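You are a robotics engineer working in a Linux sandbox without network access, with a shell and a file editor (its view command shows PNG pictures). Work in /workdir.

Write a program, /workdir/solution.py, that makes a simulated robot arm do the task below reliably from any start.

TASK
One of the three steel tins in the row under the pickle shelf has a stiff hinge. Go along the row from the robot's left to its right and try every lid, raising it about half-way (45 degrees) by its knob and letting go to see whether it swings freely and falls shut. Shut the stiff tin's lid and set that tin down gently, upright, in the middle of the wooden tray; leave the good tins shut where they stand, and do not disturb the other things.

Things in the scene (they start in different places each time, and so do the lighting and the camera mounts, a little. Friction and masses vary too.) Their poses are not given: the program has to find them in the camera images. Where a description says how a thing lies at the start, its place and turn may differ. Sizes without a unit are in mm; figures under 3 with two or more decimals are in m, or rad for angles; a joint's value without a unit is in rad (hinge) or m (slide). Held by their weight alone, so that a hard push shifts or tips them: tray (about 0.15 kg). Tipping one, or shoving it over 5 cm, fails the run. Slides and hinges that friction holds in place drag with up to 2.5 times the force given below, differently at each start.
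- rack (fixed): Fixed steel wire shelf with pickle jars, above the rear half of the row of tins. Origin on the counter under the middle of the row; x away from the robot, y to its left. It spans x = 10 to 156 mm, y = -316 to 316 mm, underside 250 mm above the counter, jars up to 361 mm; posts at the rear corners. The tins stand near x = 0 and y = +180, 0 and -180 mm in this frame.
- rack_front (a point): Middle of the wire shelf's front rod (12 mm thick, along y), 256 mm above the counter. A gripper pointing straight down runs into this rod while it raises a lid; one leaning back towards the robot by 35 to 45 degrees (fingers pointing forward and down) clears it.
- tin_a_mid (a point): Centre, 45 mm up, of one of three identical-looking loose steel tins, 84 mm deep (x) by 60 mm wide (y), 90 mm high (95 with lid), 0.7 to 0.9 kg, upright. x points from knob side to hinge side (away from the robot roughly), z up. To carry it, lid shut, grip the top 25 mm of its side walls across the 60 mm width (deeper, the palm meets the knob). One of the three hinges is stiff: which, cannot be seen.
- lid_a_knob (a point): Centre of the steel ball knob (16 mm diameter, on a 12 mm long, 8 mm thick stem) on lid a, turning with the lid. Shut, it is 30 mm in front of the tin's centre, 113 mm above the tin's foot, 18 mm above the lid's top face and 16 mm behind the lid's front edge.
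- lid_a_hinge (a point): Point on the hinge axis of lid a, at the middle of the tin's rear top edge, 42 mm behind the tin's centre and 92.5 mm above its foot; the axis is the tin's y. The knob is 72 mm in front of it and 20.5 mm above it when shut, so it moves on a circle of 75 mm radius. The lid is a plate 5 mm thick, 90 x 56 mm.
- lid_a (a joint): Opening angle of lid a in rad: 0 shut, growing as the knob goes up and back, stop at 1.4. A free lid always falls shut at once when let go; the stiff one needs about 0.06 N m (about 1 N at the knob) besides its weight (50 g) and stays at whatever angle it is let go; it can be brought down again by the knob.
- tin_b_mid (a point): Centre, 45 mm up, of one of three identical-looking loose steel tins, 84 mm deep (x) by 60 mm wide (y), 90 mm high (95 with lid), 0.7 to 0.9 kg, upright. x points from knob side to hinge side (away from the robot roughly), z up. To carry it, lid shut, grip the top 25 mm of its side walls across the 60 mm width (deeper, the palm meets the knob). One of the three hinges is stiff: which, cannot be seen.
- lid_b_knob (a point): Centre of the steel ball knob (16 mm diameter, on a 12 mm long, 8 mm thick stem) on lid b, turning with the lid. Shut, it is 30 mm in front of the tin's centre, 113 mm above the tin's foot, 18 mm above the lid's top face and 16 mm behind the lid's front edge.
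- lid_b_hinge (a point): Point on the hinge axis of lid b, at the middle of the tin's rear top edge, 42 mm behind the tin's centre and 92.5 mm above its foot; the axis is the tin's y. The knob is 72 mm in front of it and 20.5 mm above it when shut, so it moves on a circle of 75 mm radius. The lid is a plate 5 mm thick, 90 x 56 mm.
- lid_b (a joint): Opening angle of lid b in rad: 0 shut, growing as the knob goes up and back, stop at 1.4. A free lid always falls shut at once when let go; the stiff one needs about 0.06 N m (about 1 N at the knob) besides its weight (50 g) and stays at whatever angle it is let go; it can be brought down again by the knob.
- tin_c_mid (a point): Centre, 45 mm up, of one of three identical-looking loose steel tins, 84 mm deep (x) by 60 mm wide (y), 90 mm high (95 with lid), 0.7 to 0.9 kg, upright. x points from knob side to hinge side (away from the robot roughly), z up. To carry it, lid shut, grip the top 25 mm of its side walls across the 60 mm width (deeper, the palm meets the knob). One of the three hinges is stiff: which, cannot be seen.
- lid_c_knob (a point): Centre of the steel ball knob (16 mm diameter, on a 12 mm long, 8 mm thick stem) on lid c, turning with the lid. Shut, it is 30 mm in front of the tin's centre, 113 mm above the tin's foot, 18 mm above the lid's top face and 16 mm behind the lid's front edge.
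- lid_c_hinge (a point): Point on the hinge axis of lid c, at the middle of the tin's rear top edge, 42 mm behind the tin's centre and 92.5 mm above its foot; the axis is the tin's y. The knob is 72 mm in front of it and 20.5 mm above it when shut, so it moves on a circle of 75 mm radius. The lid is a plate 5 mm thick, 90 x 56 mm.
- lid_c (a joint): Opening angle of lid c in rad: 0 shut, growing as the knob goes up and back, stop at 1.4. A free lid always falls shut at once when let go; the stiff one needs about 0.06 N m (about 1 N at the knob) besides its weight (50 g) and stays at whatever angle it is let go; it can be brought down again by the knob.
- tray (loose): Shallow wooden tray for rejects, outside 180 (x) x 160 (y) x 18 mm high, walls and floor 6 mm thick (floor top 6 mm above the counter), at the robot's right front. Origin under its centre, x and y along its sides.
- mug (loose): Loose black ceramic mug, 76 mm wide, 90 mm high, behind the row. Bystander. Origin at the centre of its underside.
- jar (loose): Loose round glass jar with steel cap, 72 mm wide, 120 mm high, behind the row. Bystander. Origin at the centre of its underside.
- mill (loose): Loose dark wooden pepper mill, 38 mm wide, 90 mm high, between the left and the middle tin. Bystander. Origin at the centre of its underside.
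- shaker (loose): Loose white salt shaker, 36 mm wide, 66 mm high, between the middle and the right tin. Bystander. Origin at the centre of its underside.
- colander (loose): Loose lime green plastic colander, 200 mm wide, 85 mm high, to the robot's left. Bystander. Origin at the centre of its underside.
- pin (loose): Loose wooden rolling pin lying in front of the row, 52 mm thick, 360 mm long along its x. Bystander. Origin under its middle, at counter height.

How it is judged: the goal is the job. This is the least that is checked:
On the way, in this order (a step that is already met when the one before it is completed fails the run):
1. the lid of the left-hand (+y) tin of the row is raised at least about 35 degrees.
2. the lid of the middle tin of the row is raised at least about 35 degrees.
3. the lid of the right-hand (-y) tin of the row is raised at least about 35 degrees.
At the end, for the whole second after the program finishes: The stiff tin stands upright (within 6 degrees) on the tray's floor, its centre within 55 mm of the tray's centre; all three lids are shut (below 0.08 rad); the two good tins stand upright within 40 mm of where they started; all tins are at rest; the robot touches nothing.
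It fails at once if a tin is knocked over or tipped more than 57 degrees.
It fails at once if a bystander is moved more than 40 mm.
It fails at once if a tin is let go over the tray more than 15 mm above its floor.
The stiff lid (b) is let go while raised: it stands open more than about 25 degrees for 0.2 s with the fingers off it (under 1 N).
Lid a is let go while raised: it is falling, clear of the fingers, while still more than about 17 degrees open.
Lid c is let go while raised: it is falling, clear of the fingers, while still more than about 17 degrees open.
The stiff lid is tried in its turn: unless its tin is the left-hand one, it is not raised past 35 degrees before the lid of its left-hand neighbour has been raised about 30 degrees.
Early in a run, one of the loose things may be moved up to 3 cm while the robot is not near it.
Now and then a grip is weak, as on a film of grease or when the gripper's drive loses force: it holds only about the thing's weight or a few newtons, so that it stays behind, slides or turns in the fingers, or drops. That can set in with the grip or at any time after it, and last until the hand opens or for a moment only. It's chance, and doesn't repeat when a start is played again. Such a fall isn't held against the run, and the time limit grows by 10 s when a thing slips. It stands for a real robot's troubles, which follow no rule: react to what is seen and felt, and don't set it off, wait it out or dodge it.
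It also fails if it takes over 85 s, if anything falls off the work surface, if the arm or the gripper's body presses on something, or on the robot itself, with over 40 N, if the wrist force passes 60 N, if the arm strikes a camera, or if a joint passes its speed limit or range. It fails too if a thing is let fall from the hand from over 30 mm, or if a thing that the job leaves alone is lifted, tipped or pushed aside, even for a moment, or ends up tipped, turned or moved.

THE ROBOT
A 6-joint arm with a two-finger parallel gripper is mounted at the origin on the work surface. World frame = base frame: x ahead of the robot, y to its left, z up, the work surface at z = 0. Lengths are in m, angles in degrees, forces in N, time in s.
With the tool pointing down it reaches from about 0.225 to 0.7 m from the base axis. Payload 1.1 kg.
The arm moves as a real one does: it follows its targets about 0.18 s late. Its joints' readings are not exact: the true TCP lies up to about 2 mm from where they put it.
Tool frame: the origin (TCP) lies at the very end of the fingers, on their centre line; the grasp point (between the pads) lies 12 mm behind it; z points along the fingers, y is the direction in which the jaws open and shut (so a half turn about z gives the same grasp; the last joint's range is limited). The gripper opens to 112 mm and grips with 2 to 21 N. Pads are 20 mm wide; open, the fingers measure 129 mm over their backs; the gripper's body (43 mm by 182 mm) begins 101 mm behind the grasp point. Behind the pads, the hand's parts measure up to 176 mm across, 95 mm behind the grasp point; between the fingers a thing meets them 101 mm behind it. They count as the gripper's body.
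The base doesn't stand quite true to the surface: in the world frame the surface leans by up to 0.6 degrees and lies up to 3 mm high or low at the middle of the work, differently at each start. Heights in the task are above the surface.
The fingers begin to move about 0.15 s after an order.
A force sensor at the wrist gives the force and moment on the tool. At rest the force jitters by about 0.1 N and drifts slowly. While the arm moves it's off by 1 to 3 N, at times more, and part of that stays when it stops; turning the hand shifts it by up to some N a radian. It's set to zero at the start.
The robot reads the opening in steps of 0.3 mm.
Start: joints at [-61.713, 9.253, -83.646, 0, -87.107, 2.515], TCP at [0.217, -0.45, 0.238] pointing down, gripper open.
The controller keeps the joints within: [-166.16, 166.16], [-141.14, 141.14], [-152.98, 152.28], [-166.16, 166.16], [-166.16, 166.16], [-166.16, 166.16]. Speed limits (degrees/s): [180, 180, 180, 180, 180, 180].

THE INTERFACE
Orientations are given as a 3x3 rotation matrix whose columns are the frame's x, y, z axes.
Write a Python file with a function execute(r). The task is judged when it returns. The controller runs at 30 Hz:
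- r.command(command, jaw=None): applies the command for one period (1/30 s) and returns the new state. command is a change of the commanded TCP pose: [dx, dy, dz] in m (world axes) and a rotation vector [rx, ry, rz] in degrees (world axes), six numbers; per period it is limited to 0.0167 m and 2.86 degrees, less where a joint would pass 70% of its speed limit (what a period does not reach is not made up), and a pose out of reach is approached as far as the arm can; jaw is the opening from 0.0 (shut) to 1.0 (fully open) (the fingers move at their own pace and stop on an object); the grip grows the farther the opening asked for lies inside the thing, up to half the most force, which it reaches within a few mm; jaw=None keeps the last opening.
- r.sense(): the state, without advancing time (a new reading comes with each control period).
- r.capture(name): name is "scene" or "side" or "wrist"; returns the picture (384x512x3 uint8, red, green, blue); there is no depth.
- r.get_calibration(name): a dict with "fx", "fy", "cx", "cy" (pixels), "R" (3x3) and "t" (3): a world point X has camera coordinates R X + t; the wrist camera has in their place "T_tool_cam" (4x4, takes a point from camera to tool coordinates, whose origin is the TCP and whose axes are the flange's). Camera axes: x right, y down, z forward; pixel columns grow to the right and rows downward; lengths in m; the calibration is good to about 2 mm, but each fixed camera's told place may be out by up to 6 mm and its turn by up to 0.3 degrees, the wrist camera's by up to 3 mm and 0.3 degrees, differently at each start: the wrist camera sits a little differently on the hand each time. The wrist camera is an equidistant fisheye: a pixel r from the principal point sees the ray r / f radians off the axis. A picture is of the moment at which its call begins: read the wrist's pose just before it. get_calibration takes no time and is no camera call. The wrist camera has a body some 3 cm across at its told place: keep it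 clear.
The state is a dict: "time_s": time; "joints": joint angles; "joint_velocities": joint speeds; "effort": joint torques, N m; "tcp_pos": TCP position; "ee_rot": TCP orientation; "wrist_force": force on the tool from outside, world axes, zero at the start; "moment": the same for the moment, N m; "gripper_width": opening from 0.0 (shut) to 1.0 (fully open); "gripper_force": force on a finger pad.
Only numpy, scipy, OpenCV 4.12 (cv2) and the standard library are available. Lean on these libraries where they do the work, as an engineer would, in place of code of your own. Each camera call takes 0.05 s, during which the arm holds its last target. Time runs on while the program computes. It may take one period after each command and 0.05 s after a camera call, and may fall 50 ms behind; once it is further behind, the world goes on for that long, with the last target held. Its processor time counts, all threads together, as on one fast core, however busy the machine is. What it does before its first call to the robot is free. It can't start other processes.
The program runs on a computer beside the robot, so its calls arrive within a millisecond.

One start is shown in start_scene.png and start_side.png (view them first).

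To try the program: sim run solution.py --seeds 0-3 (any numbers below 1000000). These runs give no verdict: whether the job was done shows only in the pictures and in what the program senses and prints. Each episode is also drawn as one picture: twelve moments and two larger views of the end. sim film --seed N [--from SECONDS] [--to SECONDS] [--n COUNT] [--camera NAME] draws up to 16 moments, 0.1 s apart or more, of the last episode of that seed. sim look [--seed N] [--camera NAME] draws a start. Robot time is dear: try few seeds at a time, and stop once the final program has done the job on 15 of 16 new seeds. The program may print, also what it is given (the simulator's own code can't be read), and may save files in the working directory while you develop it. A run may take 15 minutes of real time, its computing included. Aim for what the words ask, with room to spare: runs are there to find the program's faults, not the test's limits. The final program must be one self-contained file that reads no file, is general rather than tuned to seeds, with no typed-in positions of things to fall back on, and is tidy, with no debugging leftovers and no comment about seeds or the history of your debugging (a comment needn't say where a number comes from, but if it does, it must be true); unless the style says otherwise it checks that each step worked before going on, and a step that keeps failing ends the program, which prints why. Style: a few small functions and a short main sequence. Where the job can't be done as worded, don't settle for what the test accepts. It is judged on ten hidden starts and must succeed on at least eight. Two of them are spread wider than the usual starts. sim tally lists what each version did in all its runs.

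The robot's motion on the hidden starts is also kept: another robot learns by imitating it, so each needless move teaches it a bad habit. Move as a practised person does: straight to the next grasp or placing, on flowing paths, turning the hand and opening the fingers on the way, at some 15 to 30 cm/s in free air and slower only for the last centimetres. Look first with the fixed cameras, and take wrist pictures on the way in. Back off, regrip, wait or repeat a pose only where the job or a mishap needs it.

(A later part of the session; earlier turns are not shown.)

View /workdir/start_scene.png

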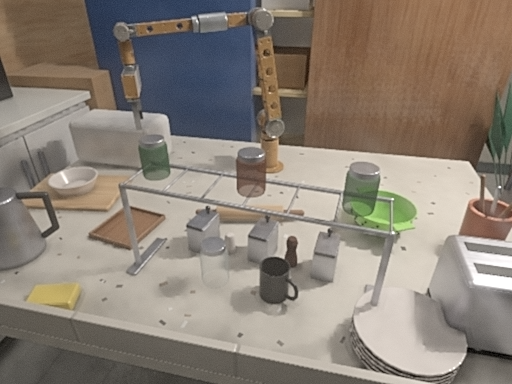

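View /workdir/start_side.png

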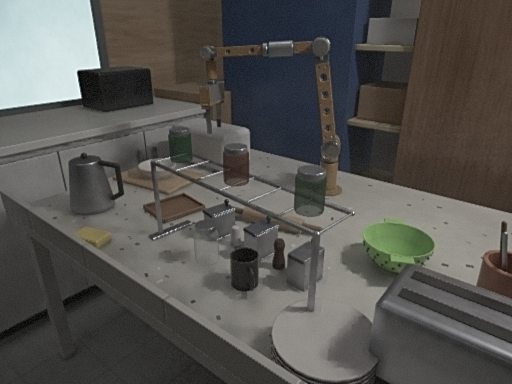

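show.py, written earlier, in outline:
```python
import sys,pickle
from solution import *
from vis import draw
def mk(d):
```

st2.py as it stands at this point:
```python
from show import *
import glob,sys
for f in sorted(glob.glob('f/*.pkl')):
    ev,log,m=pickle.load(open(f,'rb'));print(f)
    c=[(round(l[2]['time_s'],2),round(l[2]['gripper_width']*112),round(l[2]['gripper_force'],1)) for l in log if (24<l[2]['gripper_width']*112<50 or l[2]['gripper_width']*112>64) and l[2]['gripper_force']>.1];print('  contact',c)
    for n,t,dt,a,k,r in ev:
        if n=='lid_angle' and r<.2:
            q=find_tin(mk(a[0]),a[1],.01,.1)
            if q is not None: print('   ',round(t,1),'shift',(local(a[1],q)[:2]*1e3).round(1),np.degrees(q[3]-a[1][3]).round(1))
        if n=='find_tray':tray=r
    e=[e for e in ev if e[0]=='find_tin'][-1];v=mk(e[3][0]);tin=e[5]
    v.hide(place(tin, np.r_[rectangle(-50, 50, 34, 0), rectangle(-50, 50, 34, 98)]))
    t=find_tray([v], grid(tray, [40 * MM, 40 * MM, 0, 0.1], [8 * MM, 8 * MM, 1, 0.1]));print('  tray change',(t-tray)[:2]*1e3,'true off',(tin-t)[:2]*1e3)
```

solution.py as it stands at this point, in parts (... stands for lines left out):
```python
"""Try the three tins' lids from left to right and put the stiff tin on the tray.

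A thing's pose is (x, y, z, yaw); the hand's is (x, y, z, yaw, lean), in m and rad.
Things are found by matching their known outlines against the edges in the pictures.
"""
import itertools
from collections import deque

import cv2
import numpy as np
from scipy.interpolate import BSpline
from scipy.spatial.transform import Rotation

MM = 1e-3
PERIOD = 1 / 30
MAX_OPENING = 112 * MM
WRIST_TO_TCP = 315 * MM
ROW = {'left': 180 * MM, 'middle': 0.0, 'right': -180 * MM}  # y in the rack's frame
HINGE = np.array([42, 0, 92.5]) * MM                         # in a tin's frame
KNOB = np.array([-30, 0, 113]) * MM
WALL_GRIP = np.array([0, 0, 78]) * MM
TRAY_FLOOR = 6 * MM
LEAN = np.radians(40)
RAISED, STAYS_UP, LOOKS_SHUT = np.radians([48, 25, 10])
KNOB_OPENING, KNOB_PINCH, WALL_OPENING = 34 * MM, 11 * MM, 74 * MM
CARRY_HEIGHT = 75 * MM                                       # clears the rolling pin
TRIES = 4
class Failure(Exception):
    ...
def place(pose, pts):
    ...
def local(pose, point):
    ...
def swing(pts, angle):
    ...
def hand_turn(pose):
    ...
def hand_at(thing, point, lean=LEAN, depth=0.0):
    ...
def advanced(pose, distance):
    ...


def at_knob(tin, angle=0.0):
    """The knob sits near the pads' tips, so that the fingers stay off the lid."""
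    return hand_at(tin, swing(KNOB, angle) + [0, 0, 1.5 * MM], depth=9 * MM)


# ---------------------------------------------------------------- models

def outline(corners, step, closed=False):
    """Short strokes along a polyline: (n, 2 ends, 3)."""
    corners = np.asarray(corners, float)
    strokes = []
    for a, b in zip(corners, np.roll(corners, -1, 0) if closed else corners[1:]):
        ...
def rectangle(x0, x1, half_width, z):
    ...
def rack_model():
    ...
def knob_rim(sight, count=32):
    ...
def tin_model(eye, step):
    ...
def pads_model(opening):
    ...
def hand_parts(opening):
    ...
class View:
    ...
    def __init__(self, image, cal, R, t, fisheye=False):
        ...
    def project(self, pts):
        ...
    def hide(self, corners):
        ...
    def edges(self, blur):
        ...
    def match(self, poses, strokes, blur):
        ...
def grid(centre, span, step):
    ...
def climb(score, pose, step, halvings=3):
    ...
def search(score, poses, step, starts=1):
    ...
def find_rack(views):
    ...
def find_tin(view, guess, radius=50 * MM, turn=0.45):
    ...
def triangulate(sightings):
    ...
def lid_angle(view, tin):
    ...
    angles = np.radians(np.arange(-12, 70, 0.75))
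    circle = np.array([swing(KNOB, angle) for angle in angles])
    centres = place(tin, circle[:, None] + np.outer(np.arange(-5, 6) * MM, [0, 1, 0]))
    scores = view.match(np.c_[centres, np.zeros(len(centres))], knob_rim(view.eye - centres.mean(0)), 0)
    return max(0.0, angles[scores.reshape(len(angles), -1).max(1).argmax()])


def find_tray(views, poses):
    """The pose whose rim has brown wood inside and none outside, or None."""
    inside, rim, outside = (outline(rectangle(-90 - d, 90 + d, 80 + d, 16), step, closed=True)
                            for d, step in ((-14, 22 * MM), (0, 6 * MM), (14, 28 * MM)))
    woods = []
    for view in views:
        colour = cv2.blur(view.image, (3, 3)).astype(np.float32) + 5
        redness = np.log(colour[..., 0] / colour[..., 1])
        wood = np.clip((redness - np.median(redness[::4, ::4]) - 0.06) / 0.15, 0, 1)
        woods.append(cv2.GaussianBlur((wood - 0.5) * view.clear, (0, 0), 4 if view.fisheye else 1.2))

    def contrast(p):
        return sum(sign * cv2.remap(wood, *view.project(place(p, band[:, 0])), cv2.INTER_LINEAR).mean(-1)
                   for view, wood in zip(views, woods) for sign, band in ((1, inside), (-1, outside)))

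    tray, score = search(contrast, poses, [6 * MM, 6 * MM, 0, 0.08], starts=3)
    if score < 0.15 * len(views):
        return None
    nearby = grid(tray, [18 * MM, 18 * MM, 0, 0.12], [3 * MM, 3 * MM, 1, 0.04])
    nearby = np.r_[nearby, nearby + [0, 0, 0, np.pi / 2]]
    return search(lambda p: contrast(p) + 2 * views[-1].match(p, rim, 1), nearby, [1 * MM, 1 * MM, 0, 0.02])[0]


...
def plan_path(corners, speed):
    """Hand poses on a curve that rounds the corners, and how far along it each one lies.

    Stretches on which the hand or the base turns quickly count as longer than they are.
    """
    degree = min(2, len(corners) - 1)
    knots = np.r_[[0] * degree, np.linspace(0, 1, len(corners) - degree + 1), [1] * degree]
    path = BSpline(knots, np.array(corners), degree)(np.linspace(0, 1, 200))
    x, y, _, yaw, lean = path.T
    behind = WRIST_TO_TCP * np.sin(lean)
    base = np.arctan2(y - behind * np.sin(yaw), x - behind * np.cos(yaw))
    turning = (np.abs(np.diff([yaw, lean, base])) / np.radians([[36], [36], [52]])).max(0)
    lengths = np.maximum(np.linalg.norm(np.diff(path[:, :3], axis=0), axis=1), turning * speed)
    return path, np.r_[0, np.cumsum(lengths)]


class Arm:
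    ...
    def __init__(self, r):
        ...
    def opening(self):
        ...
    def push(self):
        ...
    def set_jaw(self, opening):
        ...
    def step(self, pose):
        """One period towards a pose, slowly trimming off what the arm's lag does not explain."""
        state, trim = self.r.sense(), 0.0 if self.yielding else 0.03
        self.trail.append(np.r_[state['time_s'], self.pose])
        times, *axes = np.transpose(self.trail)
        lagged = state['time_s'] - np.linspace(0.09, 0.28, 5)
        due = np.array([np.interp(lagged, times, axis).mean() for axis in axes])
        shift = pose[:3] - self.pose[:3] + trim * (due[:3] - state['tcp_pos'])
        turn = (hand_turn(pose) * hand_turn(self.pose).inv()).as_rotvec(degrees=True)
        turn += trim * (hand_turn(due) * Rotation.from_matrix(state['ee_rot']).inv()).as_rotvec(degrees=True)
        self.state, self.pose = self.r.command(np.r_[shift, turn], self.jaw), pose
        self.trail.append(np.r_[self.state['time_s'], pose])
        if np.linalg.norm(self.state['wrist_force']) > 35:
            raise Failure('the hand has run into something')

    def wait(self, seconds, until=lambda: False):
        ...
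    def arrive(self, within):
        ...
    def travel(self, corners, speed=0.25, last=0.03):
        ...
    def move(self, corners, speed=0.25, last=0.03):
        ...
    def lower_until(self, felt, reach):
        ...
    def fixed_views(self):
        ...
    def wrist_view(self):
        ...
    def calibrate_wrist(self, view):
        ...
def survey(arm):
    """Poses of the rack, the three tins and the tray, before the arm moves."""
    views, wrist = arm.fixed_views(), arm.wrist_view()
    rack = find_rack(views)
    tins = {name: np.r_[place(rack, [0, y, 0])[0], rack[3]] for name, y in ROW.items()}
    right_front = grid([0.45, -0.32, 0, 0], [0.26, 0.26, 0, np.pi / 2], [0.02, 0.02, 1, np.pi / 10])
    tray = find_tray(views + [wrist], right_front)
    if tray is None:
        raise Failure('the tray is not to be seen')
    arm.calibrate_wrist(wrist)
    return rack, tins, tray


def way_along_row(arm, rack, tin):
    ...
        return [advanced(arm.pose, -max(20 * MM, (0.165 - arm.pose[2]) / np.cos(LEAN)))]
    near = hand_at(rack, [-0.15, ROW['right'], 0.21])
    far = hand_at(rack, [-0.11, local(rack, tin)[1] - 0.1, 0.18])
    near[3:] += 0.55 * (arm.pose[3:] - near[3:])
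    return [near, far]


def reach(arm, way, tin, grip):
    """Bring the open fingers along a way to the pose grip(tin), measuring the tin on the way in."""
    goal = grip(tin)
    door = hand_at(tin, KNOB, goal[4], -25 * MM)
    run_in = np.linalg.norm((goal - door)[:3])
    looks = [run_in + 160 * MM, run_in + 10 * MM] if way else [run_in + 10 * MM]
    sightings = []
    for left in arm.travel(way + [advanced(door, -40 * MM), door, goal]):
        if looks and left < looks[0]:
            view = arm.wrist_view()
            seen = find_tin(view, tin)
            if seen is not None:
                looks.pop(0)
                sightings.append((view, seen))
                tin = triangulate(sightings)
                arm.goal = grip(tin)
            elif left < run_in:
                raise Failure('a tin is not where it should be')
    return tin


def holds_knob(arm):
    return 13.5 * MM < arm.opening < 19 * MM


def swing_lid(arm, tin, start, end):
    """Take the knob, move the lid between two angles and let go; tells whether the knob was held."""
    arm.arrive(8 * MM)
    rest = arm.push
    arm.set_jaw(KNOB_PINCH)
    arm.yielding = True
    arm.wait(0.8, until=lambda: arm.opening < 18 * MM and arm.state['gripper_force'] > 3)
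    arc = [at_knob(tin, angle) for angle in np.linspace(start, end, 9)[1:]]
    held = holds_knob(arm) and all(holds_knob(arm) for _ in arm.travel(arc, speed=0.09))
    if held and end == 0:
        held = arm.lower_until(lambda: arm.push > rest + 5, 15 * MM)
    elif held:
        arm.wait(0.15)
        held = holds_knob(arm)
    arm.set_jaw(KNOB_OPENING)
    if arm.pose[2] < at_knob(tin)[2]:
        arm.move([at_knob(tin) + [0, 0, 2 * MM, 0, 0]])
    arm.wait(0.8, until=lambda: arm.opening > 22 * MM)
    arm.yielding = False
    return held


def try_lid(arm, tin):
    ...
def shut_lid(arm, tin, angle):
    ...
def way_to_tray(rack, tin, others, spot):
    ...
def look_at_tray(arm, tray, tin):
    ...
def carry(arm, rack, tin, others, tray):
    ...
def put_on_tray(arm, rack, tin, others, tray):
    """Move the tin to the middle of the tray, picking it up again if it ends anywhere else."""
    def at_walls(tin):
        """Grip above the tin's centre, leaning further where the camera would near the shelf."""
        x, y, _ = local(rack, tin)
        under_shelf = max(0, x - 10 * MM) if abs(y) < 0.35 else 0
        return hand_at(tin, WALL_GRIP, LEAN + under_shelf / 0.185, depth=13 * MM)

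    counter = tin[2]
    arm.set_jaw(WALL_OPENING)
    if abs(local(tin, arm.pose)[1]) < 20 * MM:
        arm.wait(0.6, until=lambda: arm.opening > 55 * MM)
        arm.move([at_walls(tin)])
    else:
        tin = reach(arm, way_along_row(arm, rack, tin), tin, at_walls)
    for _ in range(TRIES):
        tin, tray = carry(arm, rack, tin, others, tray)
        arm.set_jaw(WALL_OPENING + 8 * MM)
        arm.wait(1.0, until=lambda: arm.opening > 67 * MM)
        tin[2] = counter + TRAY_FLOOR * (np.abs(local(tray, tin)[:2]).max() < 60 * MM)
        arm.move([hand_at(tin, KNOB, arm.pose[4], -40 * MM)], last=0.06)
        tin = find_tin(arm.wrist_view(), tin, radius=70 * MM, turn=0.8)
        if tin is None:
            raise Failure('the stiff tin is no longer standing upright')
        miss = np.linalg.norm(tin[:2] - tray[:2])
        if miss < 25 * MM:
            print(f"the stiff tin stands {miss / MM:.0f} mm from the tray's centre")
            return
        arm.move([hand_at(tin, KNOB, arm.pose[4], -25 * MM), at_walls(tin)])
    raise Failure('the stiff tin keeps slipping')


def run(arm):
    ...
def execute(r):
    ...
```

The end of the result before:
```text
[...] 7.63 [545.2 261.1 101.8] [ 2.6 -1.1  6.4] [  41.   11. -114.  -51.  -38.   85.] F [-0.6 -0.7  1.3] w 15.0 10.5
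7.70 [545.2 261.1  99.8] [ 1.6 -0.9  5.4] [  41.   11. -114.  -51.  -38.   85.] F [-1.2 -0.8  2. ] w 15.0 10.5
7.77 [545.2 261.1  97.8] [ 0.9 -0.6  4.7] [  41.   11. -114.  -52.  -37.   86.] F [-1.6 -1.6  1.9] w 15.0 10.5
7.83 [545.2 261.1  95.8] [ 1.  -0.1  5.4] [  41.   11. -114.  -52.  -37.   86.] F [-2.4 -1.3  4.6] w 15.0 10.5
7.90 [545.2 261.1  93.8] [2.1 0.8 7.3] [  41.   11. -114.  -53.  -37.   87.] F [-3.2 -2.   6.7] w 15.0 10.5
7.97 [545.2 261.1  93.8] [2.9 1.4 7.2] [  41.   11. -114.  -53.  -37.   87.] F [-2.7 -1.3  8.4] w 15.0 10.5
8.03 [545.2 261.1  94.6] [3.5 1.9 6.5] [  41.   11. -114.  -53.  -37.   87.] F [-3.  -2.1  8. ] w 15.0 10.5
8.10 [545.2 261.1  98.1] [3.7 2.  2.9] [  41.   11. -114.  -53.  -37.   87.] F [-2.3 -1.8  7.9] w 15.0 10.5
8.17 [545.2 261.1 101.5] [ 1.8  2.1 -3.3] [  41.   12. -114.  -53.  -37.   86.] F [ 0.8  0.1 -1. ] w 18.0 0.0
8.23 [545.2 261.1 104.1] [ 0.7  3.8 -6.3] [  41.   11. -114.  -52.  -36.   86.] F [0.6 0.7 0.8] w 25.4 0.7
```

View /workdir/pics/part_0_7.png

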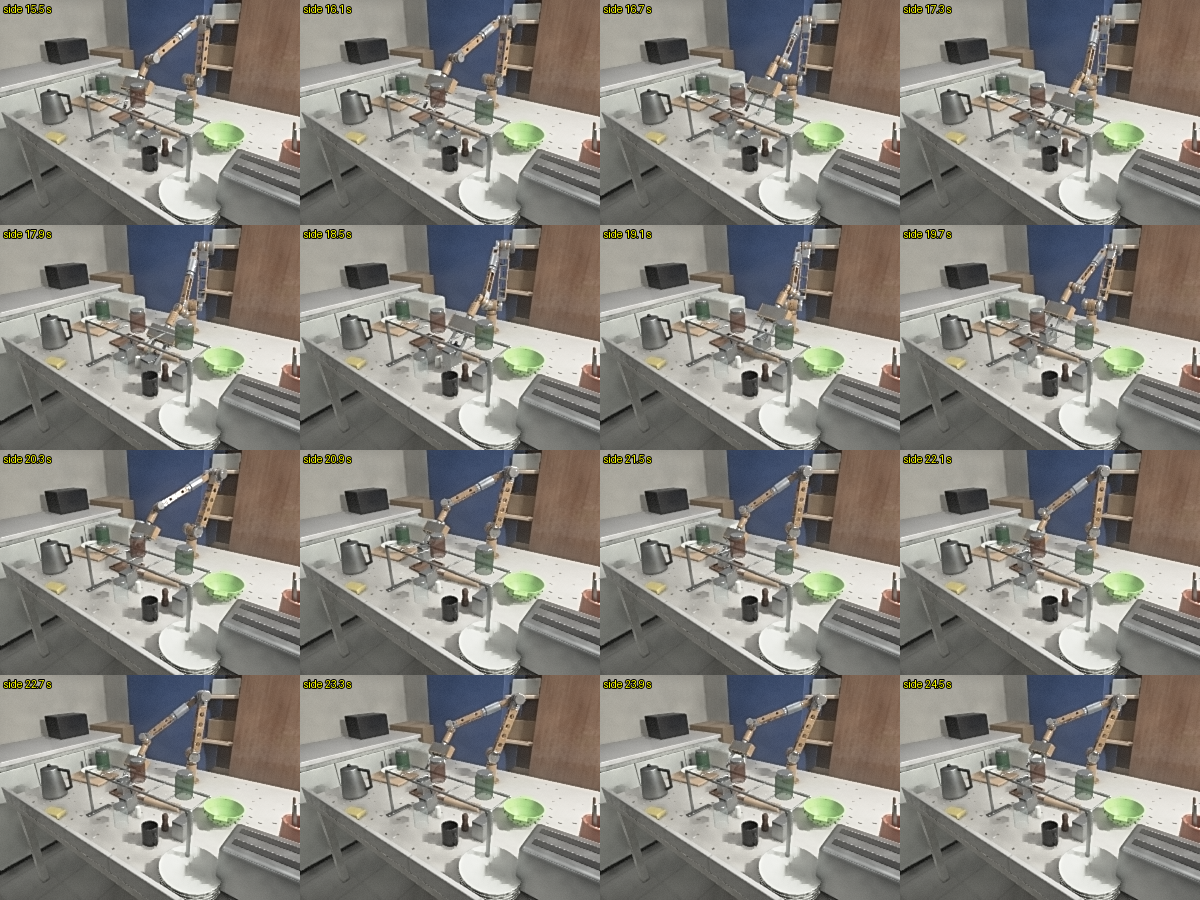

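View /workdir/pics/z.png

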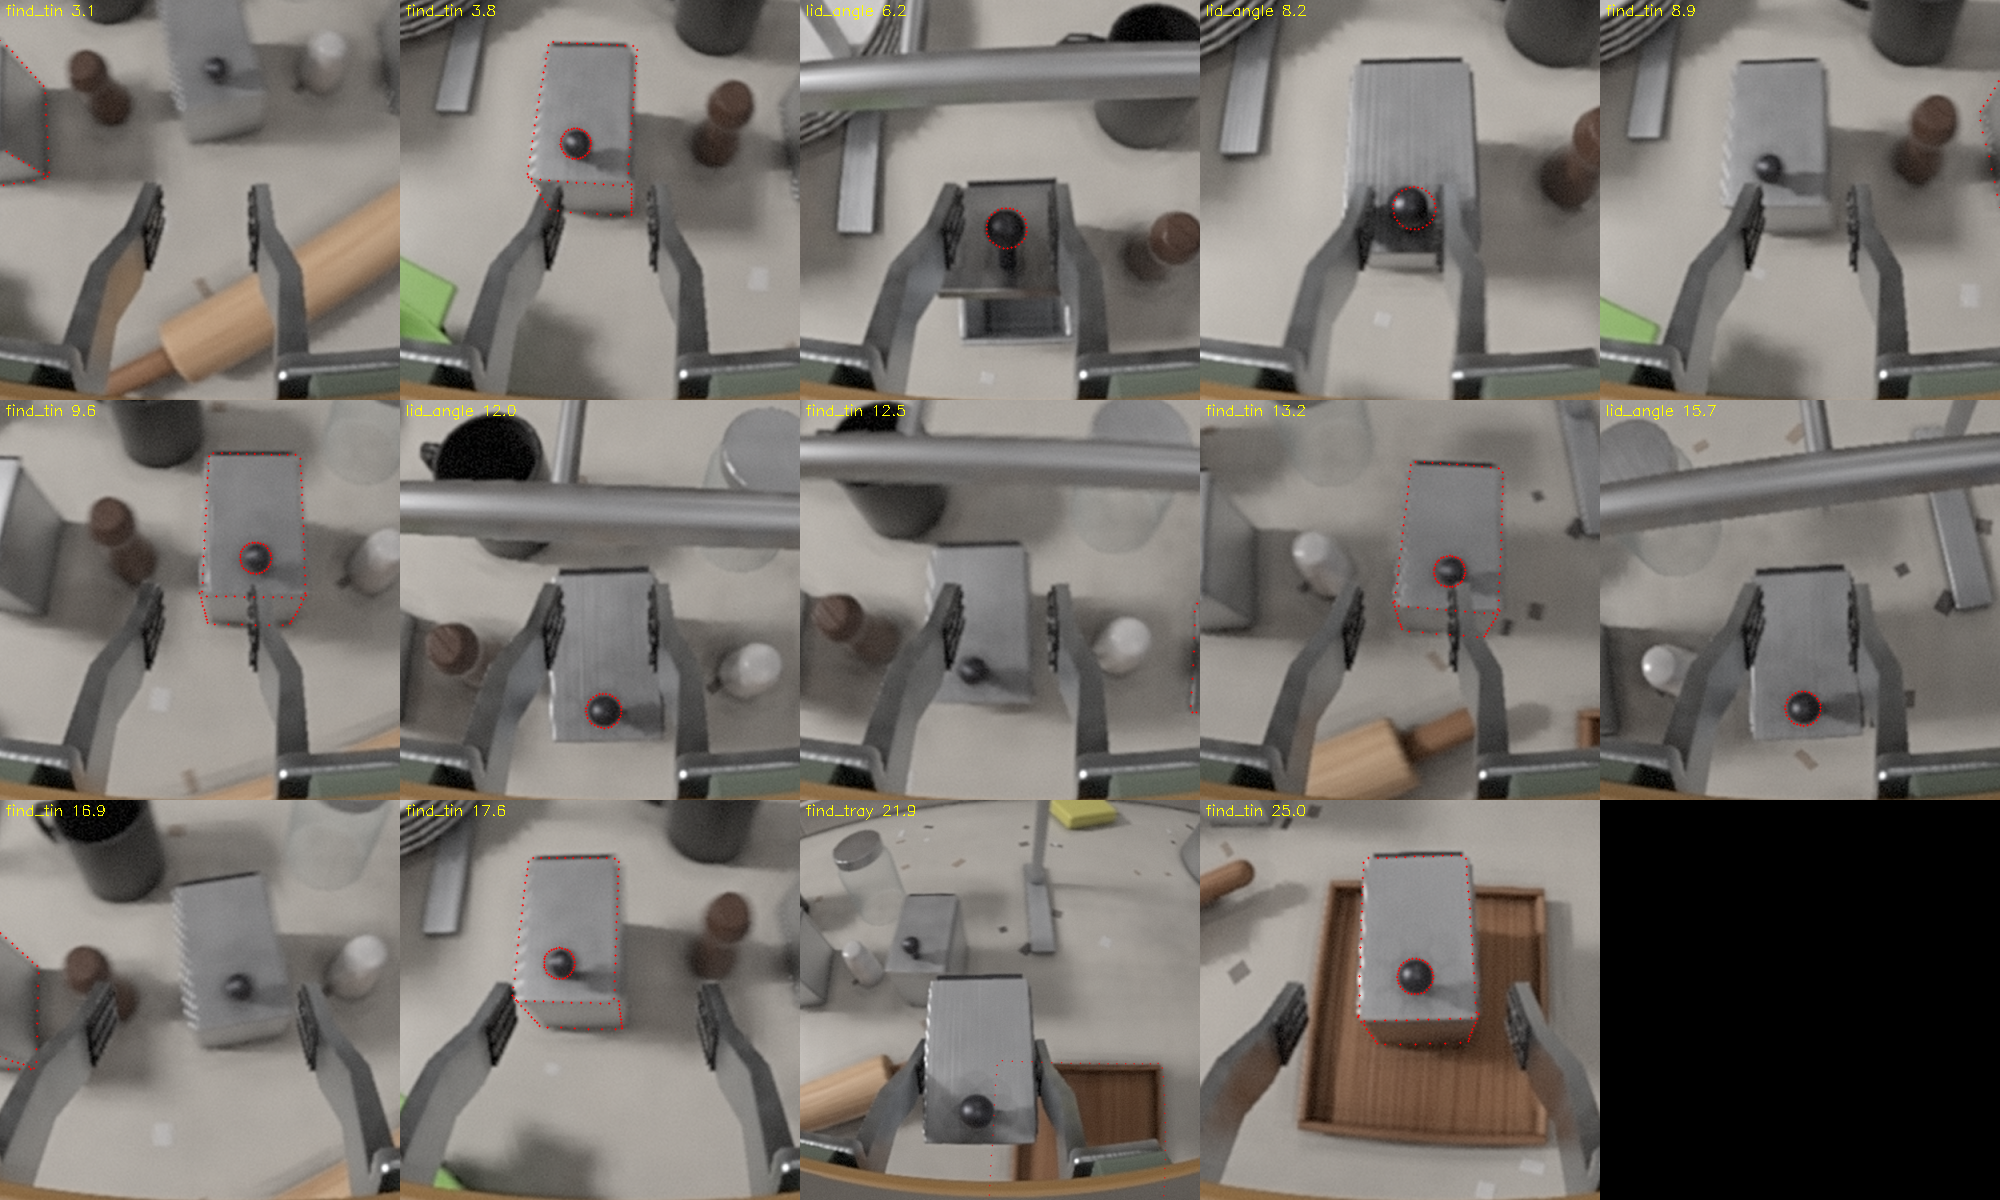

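```bash
cd /workdir; cat > arc.py <<'E'
from show import *
import glob
np.set_printoptions(precision=1)
for f in sorted(glob.glob('f/*.pkl')):
    ev,log,m=pickle.load(open(f,'rb'))
    for n,t,dt,a,k,r in ev:
        if n!='lid_angle':continue
        tin=a[1];L=[l for l in log if t-2.3<l[2]['time_s']<t]
        H=[i for i,l in enumerate(L) if l[2]['gripper_force']>2.5 and l[2]['gripper_width']<.16]
        if not H: continue
        i0=H[-1]
        while i0-1 in H:i0-=1
        F0=np.mean([l[2]['wrist_force'] for l in L[max(0,i0-5):i0-1]],0)
        Rz=Rotation.from_euler('z',-tin[3]);off=local(tin,at_knob(tin))-KNOB
        rows=[]
        for l in L[i0:H[-1]+1]:
            p=local(tin,l[2]['tcp_pos'])-off-HINGE;u=p*[1,0,1];R=np.linalg.norm(u);u/=R;F=-Rz.apply(l[2]['wrist_force']-F0)
            rows.append((np.degrees(np.arctan2(p[2],-p[0]))-15.9,(R-.0749)*1e3,p[1]*1e3,F@u,F@[u[2],0,-u[0]],F[1]))
        rows=np.array(rows)
        if rows[0,0]>20: continue
        B=np.array([c.mean(0) for c in np.array_split(rows,5)]).T
        q=find_tin(mk(a[0]),tin,.01,.15) if r<.2 else None
        print(f[2:-4],'dr',B[1],'dy',B[2],'Fr',B[3],'Ft',B[4],'Fy',B[5],'top',B[0,-1].round(),'g',round(L[H[-3]][2]['gripper_force'],1),'stiff' if r>.2 else q is not None and (np.degrees(q[3]-tin[3]).round(1),local(tin,q)[:2]*1e3))
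E
python3 arc.py
```

```text
0 dr [-1.9 -1.9 -1.7 -0.1  0.2] dy [-0.8 -0.5  0.  -0.7 -0.6] Fr [-0.  -1.1  0.1  1.9  0.7] Ft [0.  1.3 1.  0.8 0.5] Fy [ 0.1  0.5  0.4 -0.4  0.2] top 48.0 g 10.5 (np.float64(-2.9), array([-1. , -2.3]))
0 dr [ 0.4 -0.4 -0.9 -0.5 -0.2] dy [0.4 0.5 0.5 0.2 0.4] Fr [-1.7 -1.7  1.   0.8  1.2] Ft [0.5 1.  0.9 0.3 0.7] Fy [1.  0.6 0.6 1.6 1.3] top 46.0 g 10.5 (np.float64(-1.4), array([1.9, 0.3]))
0 dr [ 0.1 -0.2 -0.6  0.3  0.2] dy [1.9 2.  2.  1.7 1.7] Fr [ 0.2 -0.1  2.4  2.2  2.5] Ft [0.9 2.3 2.2 2.  1.9] Fy [0.4 0.1 0.2 0.3 0.4] top 47.0 g 10.5 stiff
1 dr [-0.8 -1.5 -1.6 -0.7 -0.2] dy [-0.4 -0.6 -0.9 -1.1 -1.2] Fr [-0.2 -0.9  1.6  1.9  1.7] Ft [ 0.1  0.8  1.  -0.1  0.2] Fy [-0.1 -0.4 -0.3 -0.4 -1. ] top 48.0 g 10.5 (np.float64(-3.2), array([ 2.3, -2.4]))
1 dr [ 0.2 -0.4 -0.7 -0.2 -0. ] dy [0.5 0.5 0.6 0.5 0.5] Fr [-1.  -1.9  1.5  1.4  1.8] Ft [0.2 0.6 0.7 0.3 0.4] Fy [0.6 0.2 0.6 0.8 1.4] top 46.0 g 10.5 (np.float64(-3.2), array([ 0.8, -0.6]))
1 dr [-0.1 -0.3 -0.6  0.4  0.4] dy [1.2 1.8 2.1 2.1 2.1] Fr [ 0.3 -0.   2.2  1.9  2.4] Ft [0.9 2.4 2.5 2.7 2.4] Fy [-0.   0.3 -0.2  0.3 -0.2] top 47.0 g 10.5 stiff
2 dr [-1.3 -1.4 -1.3  0.1  0.5] dy [-0.6 -0.3  0.1 -0.9 -1.1] Fr [-0.  -0.9  0.8  2.1  0.2] Ft [0.1 1.  0.8 0.6 0.7] Fy [-0.2  0.9  0.6 -0.3  0.6] top 48.0 g 10.5 (np.float64(-2.6), array([ 0.7, -1.1]))
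2 dr [ 0.6  0.1 -0.9 -0.7 -0.5] dy [0.7 0.7 0.9 0.6 0.5] Fr [-0.7 -0.6  0.1  1.4  1.3] Ft [0.1 1.8 1.8 1.8 1.9] Fy [0.5 0.5 0.1 0.4 0.5] top 46.0 g 10.5 stiff
2 dr [-0.2 -0.7 -0.7  0.2  0.4] dy [0.6 0.7 0.9 1.2 1.4] Fr [-0.3 -1.1  0.9 -0.1 -0.4] Ft [-0.1  1.   0.9 -0.1  0.2] Fy [0.2 0.  0.3 1.  1.2] top 47.0 g 10.5 (np.float64(-3.2), array([0.9, 0.2]))
3 dr [-2.  -1.8 -1.7 -0.   0.4] dy [-1.3 -1.2 -0.1 -0.8 -1. ] Fr [0.6 0.2 1.7 2.9 1.2] Ft [1.  1.8 2.2 1.8 1.5] Fy [-0.3  0.2  0.   0.2  0.5] top 48.0 g 10.5 stiff
3 dr [ 0.1 -0.6 -1.4 -1.1 -0.9] dy [-0.6 -0.3  0.  -0.3 -0.5] Fr [-0.6 -1.1  1.   1.3  1.3] Ft [0.2 0.7 0.2 0.8 0.3] Fy [ 0.2  0.5 -0.  -0.4 -0.1] top 46.0 g 10.5 (np.float64(0.0), array([1.6, 0.9]))
3 dr [-0.3 -0.9 -0.7  0.4  0.7] dy [1.3 2.  2.6 2.7 2.6] Fr [ 0.  -0.3  1.3  1.4  0.3] Ft [-0.1  0.4  0.1  0.1  0.5] Fy [0.7 0.7 0.4 0.3 0.5] top 48.0 g 10.5 (np.float64(-0.6), array([0.5, 3.6]))
4 dr [-1.  -1.6 -1.6 -0.7 -0.3] dy [-0.9 -1.1 -1.1 -1.1 -1.2] Fr [-0.2 -1.2  1.2  2.1  1.8] Ft [0.5 1.2 0.9 0.5 0.5] Fy [-0.7 -0.1 -0.5 -1.2 -1.5] top 48.0 g 10.5 (np.float64(-2.6), array([ 1.7, -2.7]))
4 dr [ 0.1 -0.6 -0.5  0.3  0.3] dy [0.6 0.5 0.5 0.2 0.3] Fr [-0.7 -1.3  1.7  1.4  1.3] Ft [0.  0.9 1.8 0.4 0.6] Fy [0.7 0.7 0.8 1.3 1.7] top 47.0 g 10.5 (np.float64(-4.0), array([0.1, 0.4]))
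4 dr [ 0.2 -0.1 -0.7  0.1 -0.2] dy [1.6 2.1 2.2 1.9 2. ] Fr [0.1 0.4 1.5 3.  3.3] Ft [0.7 2.5 2.9 2.1 2. ] Fy [0.5 0.8 0.7 0.4 0.2] top 46.0 g 10.5 stiff
5 dr [-1.5 -1.7 -1.7 -0.5 -0. ] dy [-0.7 -0.4  0.1 -0.2 -0.2] Fr [-0.1 -1.4  0.5  1.8  1.6] Ft [0.4 1.2 1.4 1.  0.6] Fy [-0.1  0.9  0.4  0.2 -0.4] top 48.0 g 10.5 (np.float64(-3.4), array([ 1.3, -1.6]))
5 dr [ 0.3 -0.5 -0.9 -0.4 -0.2] dy [0.6 0.7 0.6 0.4 0.4] Fr [-1.3 -1.1  1.7  1.   1.1] Ft [-0.   1.   0.2  0.6  0.8] Fy [ 0.5 -0.3  0.4  0.9  0.9] top 46.0 g 10.5 (np.float64(-4.0), array([ 1.7, -0.5]))
5 dr [ 0.3 -0.  -0.5  0.3  0.5] dy [1.7 2.1 2.4 2.2 2. ] Fr [-0.1 -0.3  2.3  2.2  1.9] Ft [0.7 1.9 2.5 1.7 2. ] Fy [0.9 0.6 0.2 0.2 0.2] top 47.0 g 10.5 stiff
6 dr [-1.3 -1.9 -1.9 -0.8 -0.3] dy [-1.2 -1.3 -1.5 -1.8 -1.9] Fr [-0.2 -1.5  1.6  1.9  2.2] Ft [0.2 1.1 1.  0.4 0.6] Fy [ 0.3  0.1  0.2 -0.3  0.1] top 48.0 g 10.5 (np.float64(-4.6), array([ 1.2, -3.8]))
6 dr [ 0.3 -0.2 -1.1 -0.6 -0.3] dy [0.8 0.9 1.2 1.3 1.4] Fr [-1.2 -1.   1.6  1.8  2.2] Ft [0.5 2.3 2.2 2.6 2.2] Fy [ 0.  -0.2 -0.3 -0.  -0.1] top 46.0 g 10.5 stiff
6 dr [-1.2 -1.5 -1.4 -0.3 -0.1] dy [6.6 6.4 6.  6.  5.8] Fr [ 0.2 -0.4  1.5  1.5  1.2] Ft [ 0.2  0.9  0.1 -0.1  0.1] Fy [-0.6 -0.5 -0.3  0.5  0.1] top 47.0 g 10.5 (np.float64(-5.2), array([-0.4,  4.4]))
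7 dr [-1.8 -2.2 -2.1 -0.1  0.5] dy [-1.3 -0.8  0.2  0.1  0.4] Fr [-0.8 -0.8  0.7  2.8  2. ] Ft [-0.1  1.7  1.5  1.   1.3] Fy [ 1.1  1.2  0.  -0.6  0.4] top 48.0 g 10.5 stiff
7 dr [ 0.2 -0.5 -1.5 -1.2 -0.9] dy [1.  0.9 1.  1.1 0.4] Fr [-0.6 -1.7 -0.1  0.  -0.1] Ft [0.  1.4 1.1 0.8 1.1] Fy [-0.2  0.1 -0.3 -1.  -1.2] top 46.0 g 10.5 (np.float64(1.7), array([2.3, 1.5]))
7 dr [ 1.1  0.1 -0.5 -0.3 -0.2] dy [1.1 1.  1.4 0.9 0.3] Fr [-1.  -1.4  1.   0.4 -0.3] Ft [0.4 1.2 1.1 0.8 0.9] Fy [ 0.4  0.6 -0.9 -1.7 -1.1] top 46.0 g 10.5 (np.float64(3.4), array([2.6, 2.1]))
```

```bash
cd /workdir; python3 - <<'E'
s=open('solution.py').read()
def rep(a,b):
    global s
    assert a in s,a
    s=s.replace(a,b)
rep('''def find_tray(views, poses):
    """The pose whose rim has brown wood inside and none outside, or None."""''','''def find_tray(views, poses, turns=(0,)):
    """The pose whose rim has brown wood inside and none outside, or None.

    The edges in the last view then settle it, tried at each of the further turns.
    """''')
rep('''    nearby = grid(tray, [18 * MM, 18 * MM, 0, 0.12], [3 * MM, 3 * MM, 1, 0.04])
    nearby = np.r_[nearby, nearby + [0, 0, 0, np.pi / 2]]
''','''    nearby = np.concatenate([grid(tray + [0, 0, 0, turn], [18 * MM, 18 * MM, 0, 0.12], [3 * MM, 3 * MM, 1, 0.04])
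                             for turn in turns])
''')
rep("find_tray(views + [wrist], right_front)","find_tray(views + [wrist], right_front, turns=(0, np.pi / 2))")
rep("np.diff([yaw, lean, base])) / np.radians([[36], [36], [52]])","np.diff([yaw, lean, base, base - yaw])) / np.radians([[36], [36], [55], [40]])")
rep('''        state, trim = self.r.sense(), 0.0 if self.yielding else 0.03
''','''        state, trim = self.r.sense(), 0.0 if self.yielding else 0.03
''')
rep('''        shift = pose[:3] - self.pose[:3] + trim * (due[:3] - state['tcp_pos'])
''','''        error, sideways = due[:3] - state['tcp_pos'], state['ee_rot'][:, 1]
        shift = pose[:3] - self.pose[:3] + trim * (error + 2 * sideways * (error @ sideways))
''')
rep('''    arc = [at_knob(tin, angle) for angle in np.linspace(start, end, 9)[1:]]
    held = holds_knob(arm) and all(holds_knob(arm) for _ in arm.travel(arc, speed=0.09))
    if held and end == 0:
        held = arm.lower_until(lambda: arm.push > rest + 5, 15 * MM)
''','''    held = holds_knob(arm) and all(holds_knob(arm) for _ in arm.travel(knob_arc(tin, start, end), speed=0.09))
    if held and end == 0:
        held = arm.lower_until(lambda: arm.push > rest + 5, 15 * MM)
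        arm.move([np.r_[arm.pose[:2], arm.state['tcp_pos'][2], arm.pose[3:]]])
''')
rep('''def swing_lid(''','''def knob_arc(tin, start, end):
    """Hand poses along the knob's circle.

    Going up, they lie a little inside it: pulling away from the hinge would rock the tin.
    """
    angles = np.linspace(start, end, 9)[1:]
    inward = np.interp(angles - start, np.radians([12, 30]), [0, 4 * MM])
    return [advanced(at_knob(tin, angle), depth) for angle, depth in zip(angles, inward)]


def swing_lid(''')
rep('''        """Grip above the tin's centre, leaning further where the camera would near the shelf."""
        x, y, _ = local(rack, tin)
        under_shelf = max(0, x - 10 * MM) if abs(y) < 0.35 else 0
        return hand_at(tin, WALL_GRIP, LEAN + under_shelf / 0.185, depth=13 * MM)

''','')
rep('''    def at_walls(tin):
''','''    grip = partial(at_walls, rack)
''')
rep('''    counter = tin[2]
''','''    counter = tin[2]
''')
rep("arm.move([at_walls(tin)])","arm.move([grip(tin)])")
rep("tin, at_walls)","tin, grip)")
rep("-25 * MM), at_walls(tin)])","-25 * MM), grip(tin)])")
rep("from collections import deque\n","from collections import deque\nfrom functools import partial\n")
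rep('''# ---------------------------------------------------------------- models''','''def at_walls(rack, tin):
    """The pads lie above the tin's centre. The farther under the shelf it stands,
    the more the hand leans, which keeps the wrist camera off the front rod."""
    x, y, _ = local(rack, tin)
    lean = np.interp(x if abs(y) < 0.35 else min(x, 0), [-0.11, -0.04, 0.01, 0.06], [25, 40, 40, 55])
    return hand_at(tin, WALL_GRIP, np.radians(lean), depth=13 * MM)


# ---------------------------------------------------------------- models''')
open('solution.py','w').write(s)
E
mv f/* old/; cat solution.py rec.py > dev.py; sim run dev.py --seeds 9-14 | grep -v drawn; python3 arc.py; python3 st2.py; sim tally | tail -2
```

```text
seed 9: ran (24.66 s, 0.31 s of it while the program computed)
  peaks (forces smoothed over 0.04 s; joint_speed as a share of its limit): {'wrist_N': 9.27, 'joint_speed': 0.61}
  printed:
    the left lid rests at 10 degrees
    the middle lid rests at 49 degrees
    the right lid rests at 13 degrees
    the stiff tin stands 8 mm from the tray's centre
    record 2
seed 10: ran (22.2 s, 0.28 s of it while the program computed)
  peaks (forces smoothed over 0.04 s; joint_speed as a share of its limit): {'wrist_N': 9.18, 'joint_speed': 0.38}
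  printed:
    the left lid rests at 12 degrees
    the middle lid rests at 14 degrees
    the right lid rests at 48 degrees
    the stiff tin stands 10 mm from the tray's centre
    record 0
seed 11: ran (26.76 s, 0.28 s of it while the program computed)
  peaks (forces smoothed over 0.04 s; joint_speed as a share of its limit): {'wrist_N': 8.74, 'joint_speed': 0.45}
  printed:
    the left lid rests at 48 degrees
    the middle lid rests at 15 degrees
    the right lid rests at 16 degrees
    the stiff tin stands 5 mm from the tray's centre
    record 3
seed 12: ran (22.39 s, 0.31 s of it while the program computed)
  peaks (forces smoothed over 0.04 s; joint_speed as a share of its limit): {'wrist_N': 9.57, 'joint_speed': 0.52}
  printed:
    the left lid rests at 13 degrees
    the middle lid rests at 13 degrees
    the right lid rests at 48 degrees
    the stiff tin stands 8 mm from the tray's centre
    record 1
seed 13: ran (24.48 s, 0.27 s of it while the program computed)
  peaks (forces smoothed over 0.04 s; joint_speed as a share of its limit): {'wrist_N': 10.17, 'joint_speed': 0.51}
  printed:
    the left lid rests at 4 degrees
    the middle lid rests at 48 degrees
    the right lid rests at 11 degrees
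    the stiff tin stands 6 mm from the tray's centre
    record 5
seed 14: ran (22.58 s, 0.3 s of it while the program computed)
  peaks (forces smoothed over 0.04 s; joint_speed as a share of its limit): {'wrist_N': 10.14, 'joint_speed': 0.43}
  printed:
    the left lid rests at 12 degrees
    the middle lid rests at 12 degrees
    the right lid rests at 48 degrees
    the stiff tin stands 9 mm from the tray's centre
    record 4
6 run
0 dr [-1.3 -2.  -3.4 -3.5 -2.9] dy [-0.6 -0.3  0.7  1.2  1. ] Fr [-0.2 -1.1 -1.  -1.  -2.1] Ft [0.5 1.3 0.9 0.7 0.7] Fy [-0.4  0.5  0.2 -0.4 -1. ] top 50.0 g 10.5 stiff
0 dr [ 0.2 -0.8 -2.7 -3.4 -3.3] dy [0.4 0.4 0.5 0.5 0.4] Fr [-0.8 -1.4 -0.9 -1.2 -1.1] Ft [-0.1  1.   1.8  0.5  0.7] Fy [0.9 0.7 0.6 0.7 1.1] top 48.0 g 10.5 stiff
0 dr [ 0.4 -0.1 -2.9 -4.2 -4.5] dy [1.3 1.8 1.9 1.7 1.6] Fr [0.2 0.3 0.2 2.4 2.8] Ft [0.7 2.5 2.8 2.  1.8] Fy [0.6 0.7 0.4 0.  0. ] top 46.0 g 10.5 stiff
1 dr [-1.  -1.7 -2.9 -2.1 -2.1] dy [1.  1.7 3.4 3.4 3.5] Fr [-0.8 -1.7 -1.3 -1.7 -3. ] Ft [-0.1  1.   1.1  0.8  0.6] Fy [1.3 1.  1.  1.  0.4] top 49.0 g 10.5 stiff
1 dr [ 0.  -0.7 -3.1 -3.8 -3.2] dy [-0.6 -0.3  0.3  0.3  0. ] Fr [-0.6 -1.5 -1.6 -1.7 -2.9] Ft [0.2 0.8 0.4 0.7 1. ] Fy [-0.3 -0.1  0.4  0.2 -0.7] top 48.0 g 10.5 stiff
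1 dr [ 0.3 -0.2 -3.  -4.2 -4.4] dy [-0.6 -0.7 -1.  -1.  -1. ] Fr [-0.6 -0.5  0.   0.8  1.7] Ft [0.5 2.8 2.5 2.1 2.1] Fy [-0.  -0.3 -0.7 -0.2 -0.1] top 47.0 g 10.5 stiff
2 dr [-1.6 -2.3 -3.7 -3.5 -2.6] dy [-1.1 -1.  -0.5 -0.5 -0.7] Fr [-0.4 -1.7 -1.2 -2.1 -2.7] Ft [0.3 1.2 0.9 1.  1.1] Fy [0.3 0.6 0.9 0.4 0.8] top 51.0 g 10.5 (np.float64(-5.4), array([ 5.2, -2.3]))
2 dr [ 0.4 -0.3 -2.7 -3.8 -4. ] dy [0.5 0.5 1.  1.1 1. ] Fr [-0.8 -0.9  0.6  0.8  1.6] Ft [0.6 2.4 2.3 2.4 2.2] Fy [-0.1 -0.5 -0.2 -0.1 -0.2] top 47.0 g 10.5 stiff
2 dr [-0.5 -1.5 -2.8 -2.9 -2.8] dy [ 0.1  0.1 -0.1 -0.1 -0.1] Fr [-0.9 -1.2 -1.3 -1.4 -1.6] Ft [0.  0.8 0.2 0.6 0.9] Fy [-0.4 -0.  -0.2 -0.8 -0.3] top 49.0 g 10.5 stiff
3 dr [-2.1 -2.7 -3.8 -2.8 -3. ] dy [-0.1  0.5  2.6  3.4  3.1] Fr [-0.4 -0.9  0.   0.1  0.6] Ft [0.2 1.7 1.6 1.2 1.3] Fy [ 1.2  1.3  0.5  0.2 -0.1] top 49.0 g 10.5 stiff
3 dr [-0.2 -1.  -3.4 -4.1 -3.9] dy [0.8 1.1 1.8 2.1 1.5] Fr [-1.  -1.7 -1.8 -2.  -1.5] Ft [0.1 1.1 0.9 1.6 0.7] Fy [ 0.1  0.4  0.1 -0.4 -1. ] top 48.0 g 10.5 stiff
3 dr [ 1.5  0.  -2.7 -4.  -4.2] dy [ 1.2  1.1  0.9  0.3 -0.1] Fr [-1.2 -1.9 -1.8 -1.4 -1.4] Ft [0.2 0.9 0.6 0.9 0.9] Fy [ 0.3 -0.6 -1.3 -1.  -1.1] top 47.0 g 10.5 stiff
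4 dr [-1.2 -1.6 -2.9 -2.6 -1.6] dy [-0.5 -0.2  0.9  1.3  1.2] Fr [-0.4 -1.2 -1.7 -2.3 -3.3] Ft [0.5 1.2 1.1 1.2 1.1] Fy [-0.2  0.8  1.   0.9  0.6] top 50.0 g 10.5 stiff
4 dr [-0.1 -0.9 -2.7 -2.9 -2.3] dy [-0.4 -0.5 -0.7 -0.9 -0.8] Fr [-1.3 -1.7 -2.  -2.5 -3.7] Ft [-0.   1.   0.7  1.3  1.3] Fy [ 0.1  0.3  0.4 -0.3 -0. ] top 49.0 g 10.5 stiff
4 dr [ 0.2 -0.3 -2.6 -3.5 -3.6] dy [-0.2 -0.2 -0.4 -0.3 -0.3] Fr [-0.4 -0.6 -0.2  0.9  1.1] Ft [0.4 2.4 1.7 1.5 2.1] Fy [-0.1 -0.3  0.3 -0.5 -0.4] top 48.0 g 10.5 stiff
5 dr [-3.1 -3.  -3.4 -2.5 -1.9] dy [-0.4 -0.3  1.3  1.5  1.3] Fr [ 0.7  0.4 -1.1 -2.1 -4.3] Ft [0.2 0.4 0.8 0.6 0.7] Fy [-0.5 -0.   0.6  0.7  0.5] top 51.0 g 10.5 (np.float64(-4.3), array([1.9, 0.1]))
5 dr [-0.2 -0.7 -3.2 -4.1 -4.2] dy [0.9 1.  2.  2.8 2.2] Fr [-0.4 -0.9 -0.1  1.4  2.4] Ft [0.5 2.8 2.8 2.9 2.1] Fy [ 0.9  0.6  0.9  0.4 -0.3] top 47.0 g 10.5 stiff
5 dr [-0.  -1.  -2.8 -3.1 -2.6] dy [0.8 1.1 1.4 1.7 1.9] Fr [-1.  -1.2 -1.9 -2.3 -3.6] Ft [0.3 1.2 0.8 0.9 0.8] Fy [ 0.7  0.2  0.2  0.3 -0. ] top 49.0 g 10.5 (np.float64(2.0), array([5.8, 2.1]))
f/0.pkl
  contact []
    15.5 shift [ 4.3 -2.4] -0.9
  tray change [ 3.  11.5] true off [  6.3408 -15.0873]
f/1.pkl
  contact []
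    15.7 shift [4.  1.4] 2.0
  tray change [-2.   12.25] true off [  9.7098 -15.0007]
f/2.pkl
  contact []
    6.3 shift [ 5.2 -2.3] -5.4
    12.0 shift [3.  0.1] 0.3
  tray change [-2.25  1.5 ] true off [ 9.4814 -3.6556]
f/3.pkl
  contact [(18.82, 68, 1.2)]
    8.4 shift [1.8 3.3] -1.1
  tray change [-4.25 -0.75] true off [ 8.3992 -2.061 ]
f/4.pkl
  contact []
    15.7 shift [3.9 0.3] 0.3
  tray change [-0.75 -2.75] true off [9.8599 0.1889]
f/5.pkl
  contact []
    6.4 shift [1.9 0.1] -4.3
    12.1 shift [3.6 0.3] 0.9
    15.8 shift [5.8 2.1] 2.0
  tray change [-0.75  2.5 ] true off [ 6.9496 -3.0425]
version 6, dev.py: 6 runs, on seeds 9-14; peak wrist force 10 N, highest fall 0 mm, largest shift of a thing to be left alone 10 mm
The program as it stands hasn't run.
```

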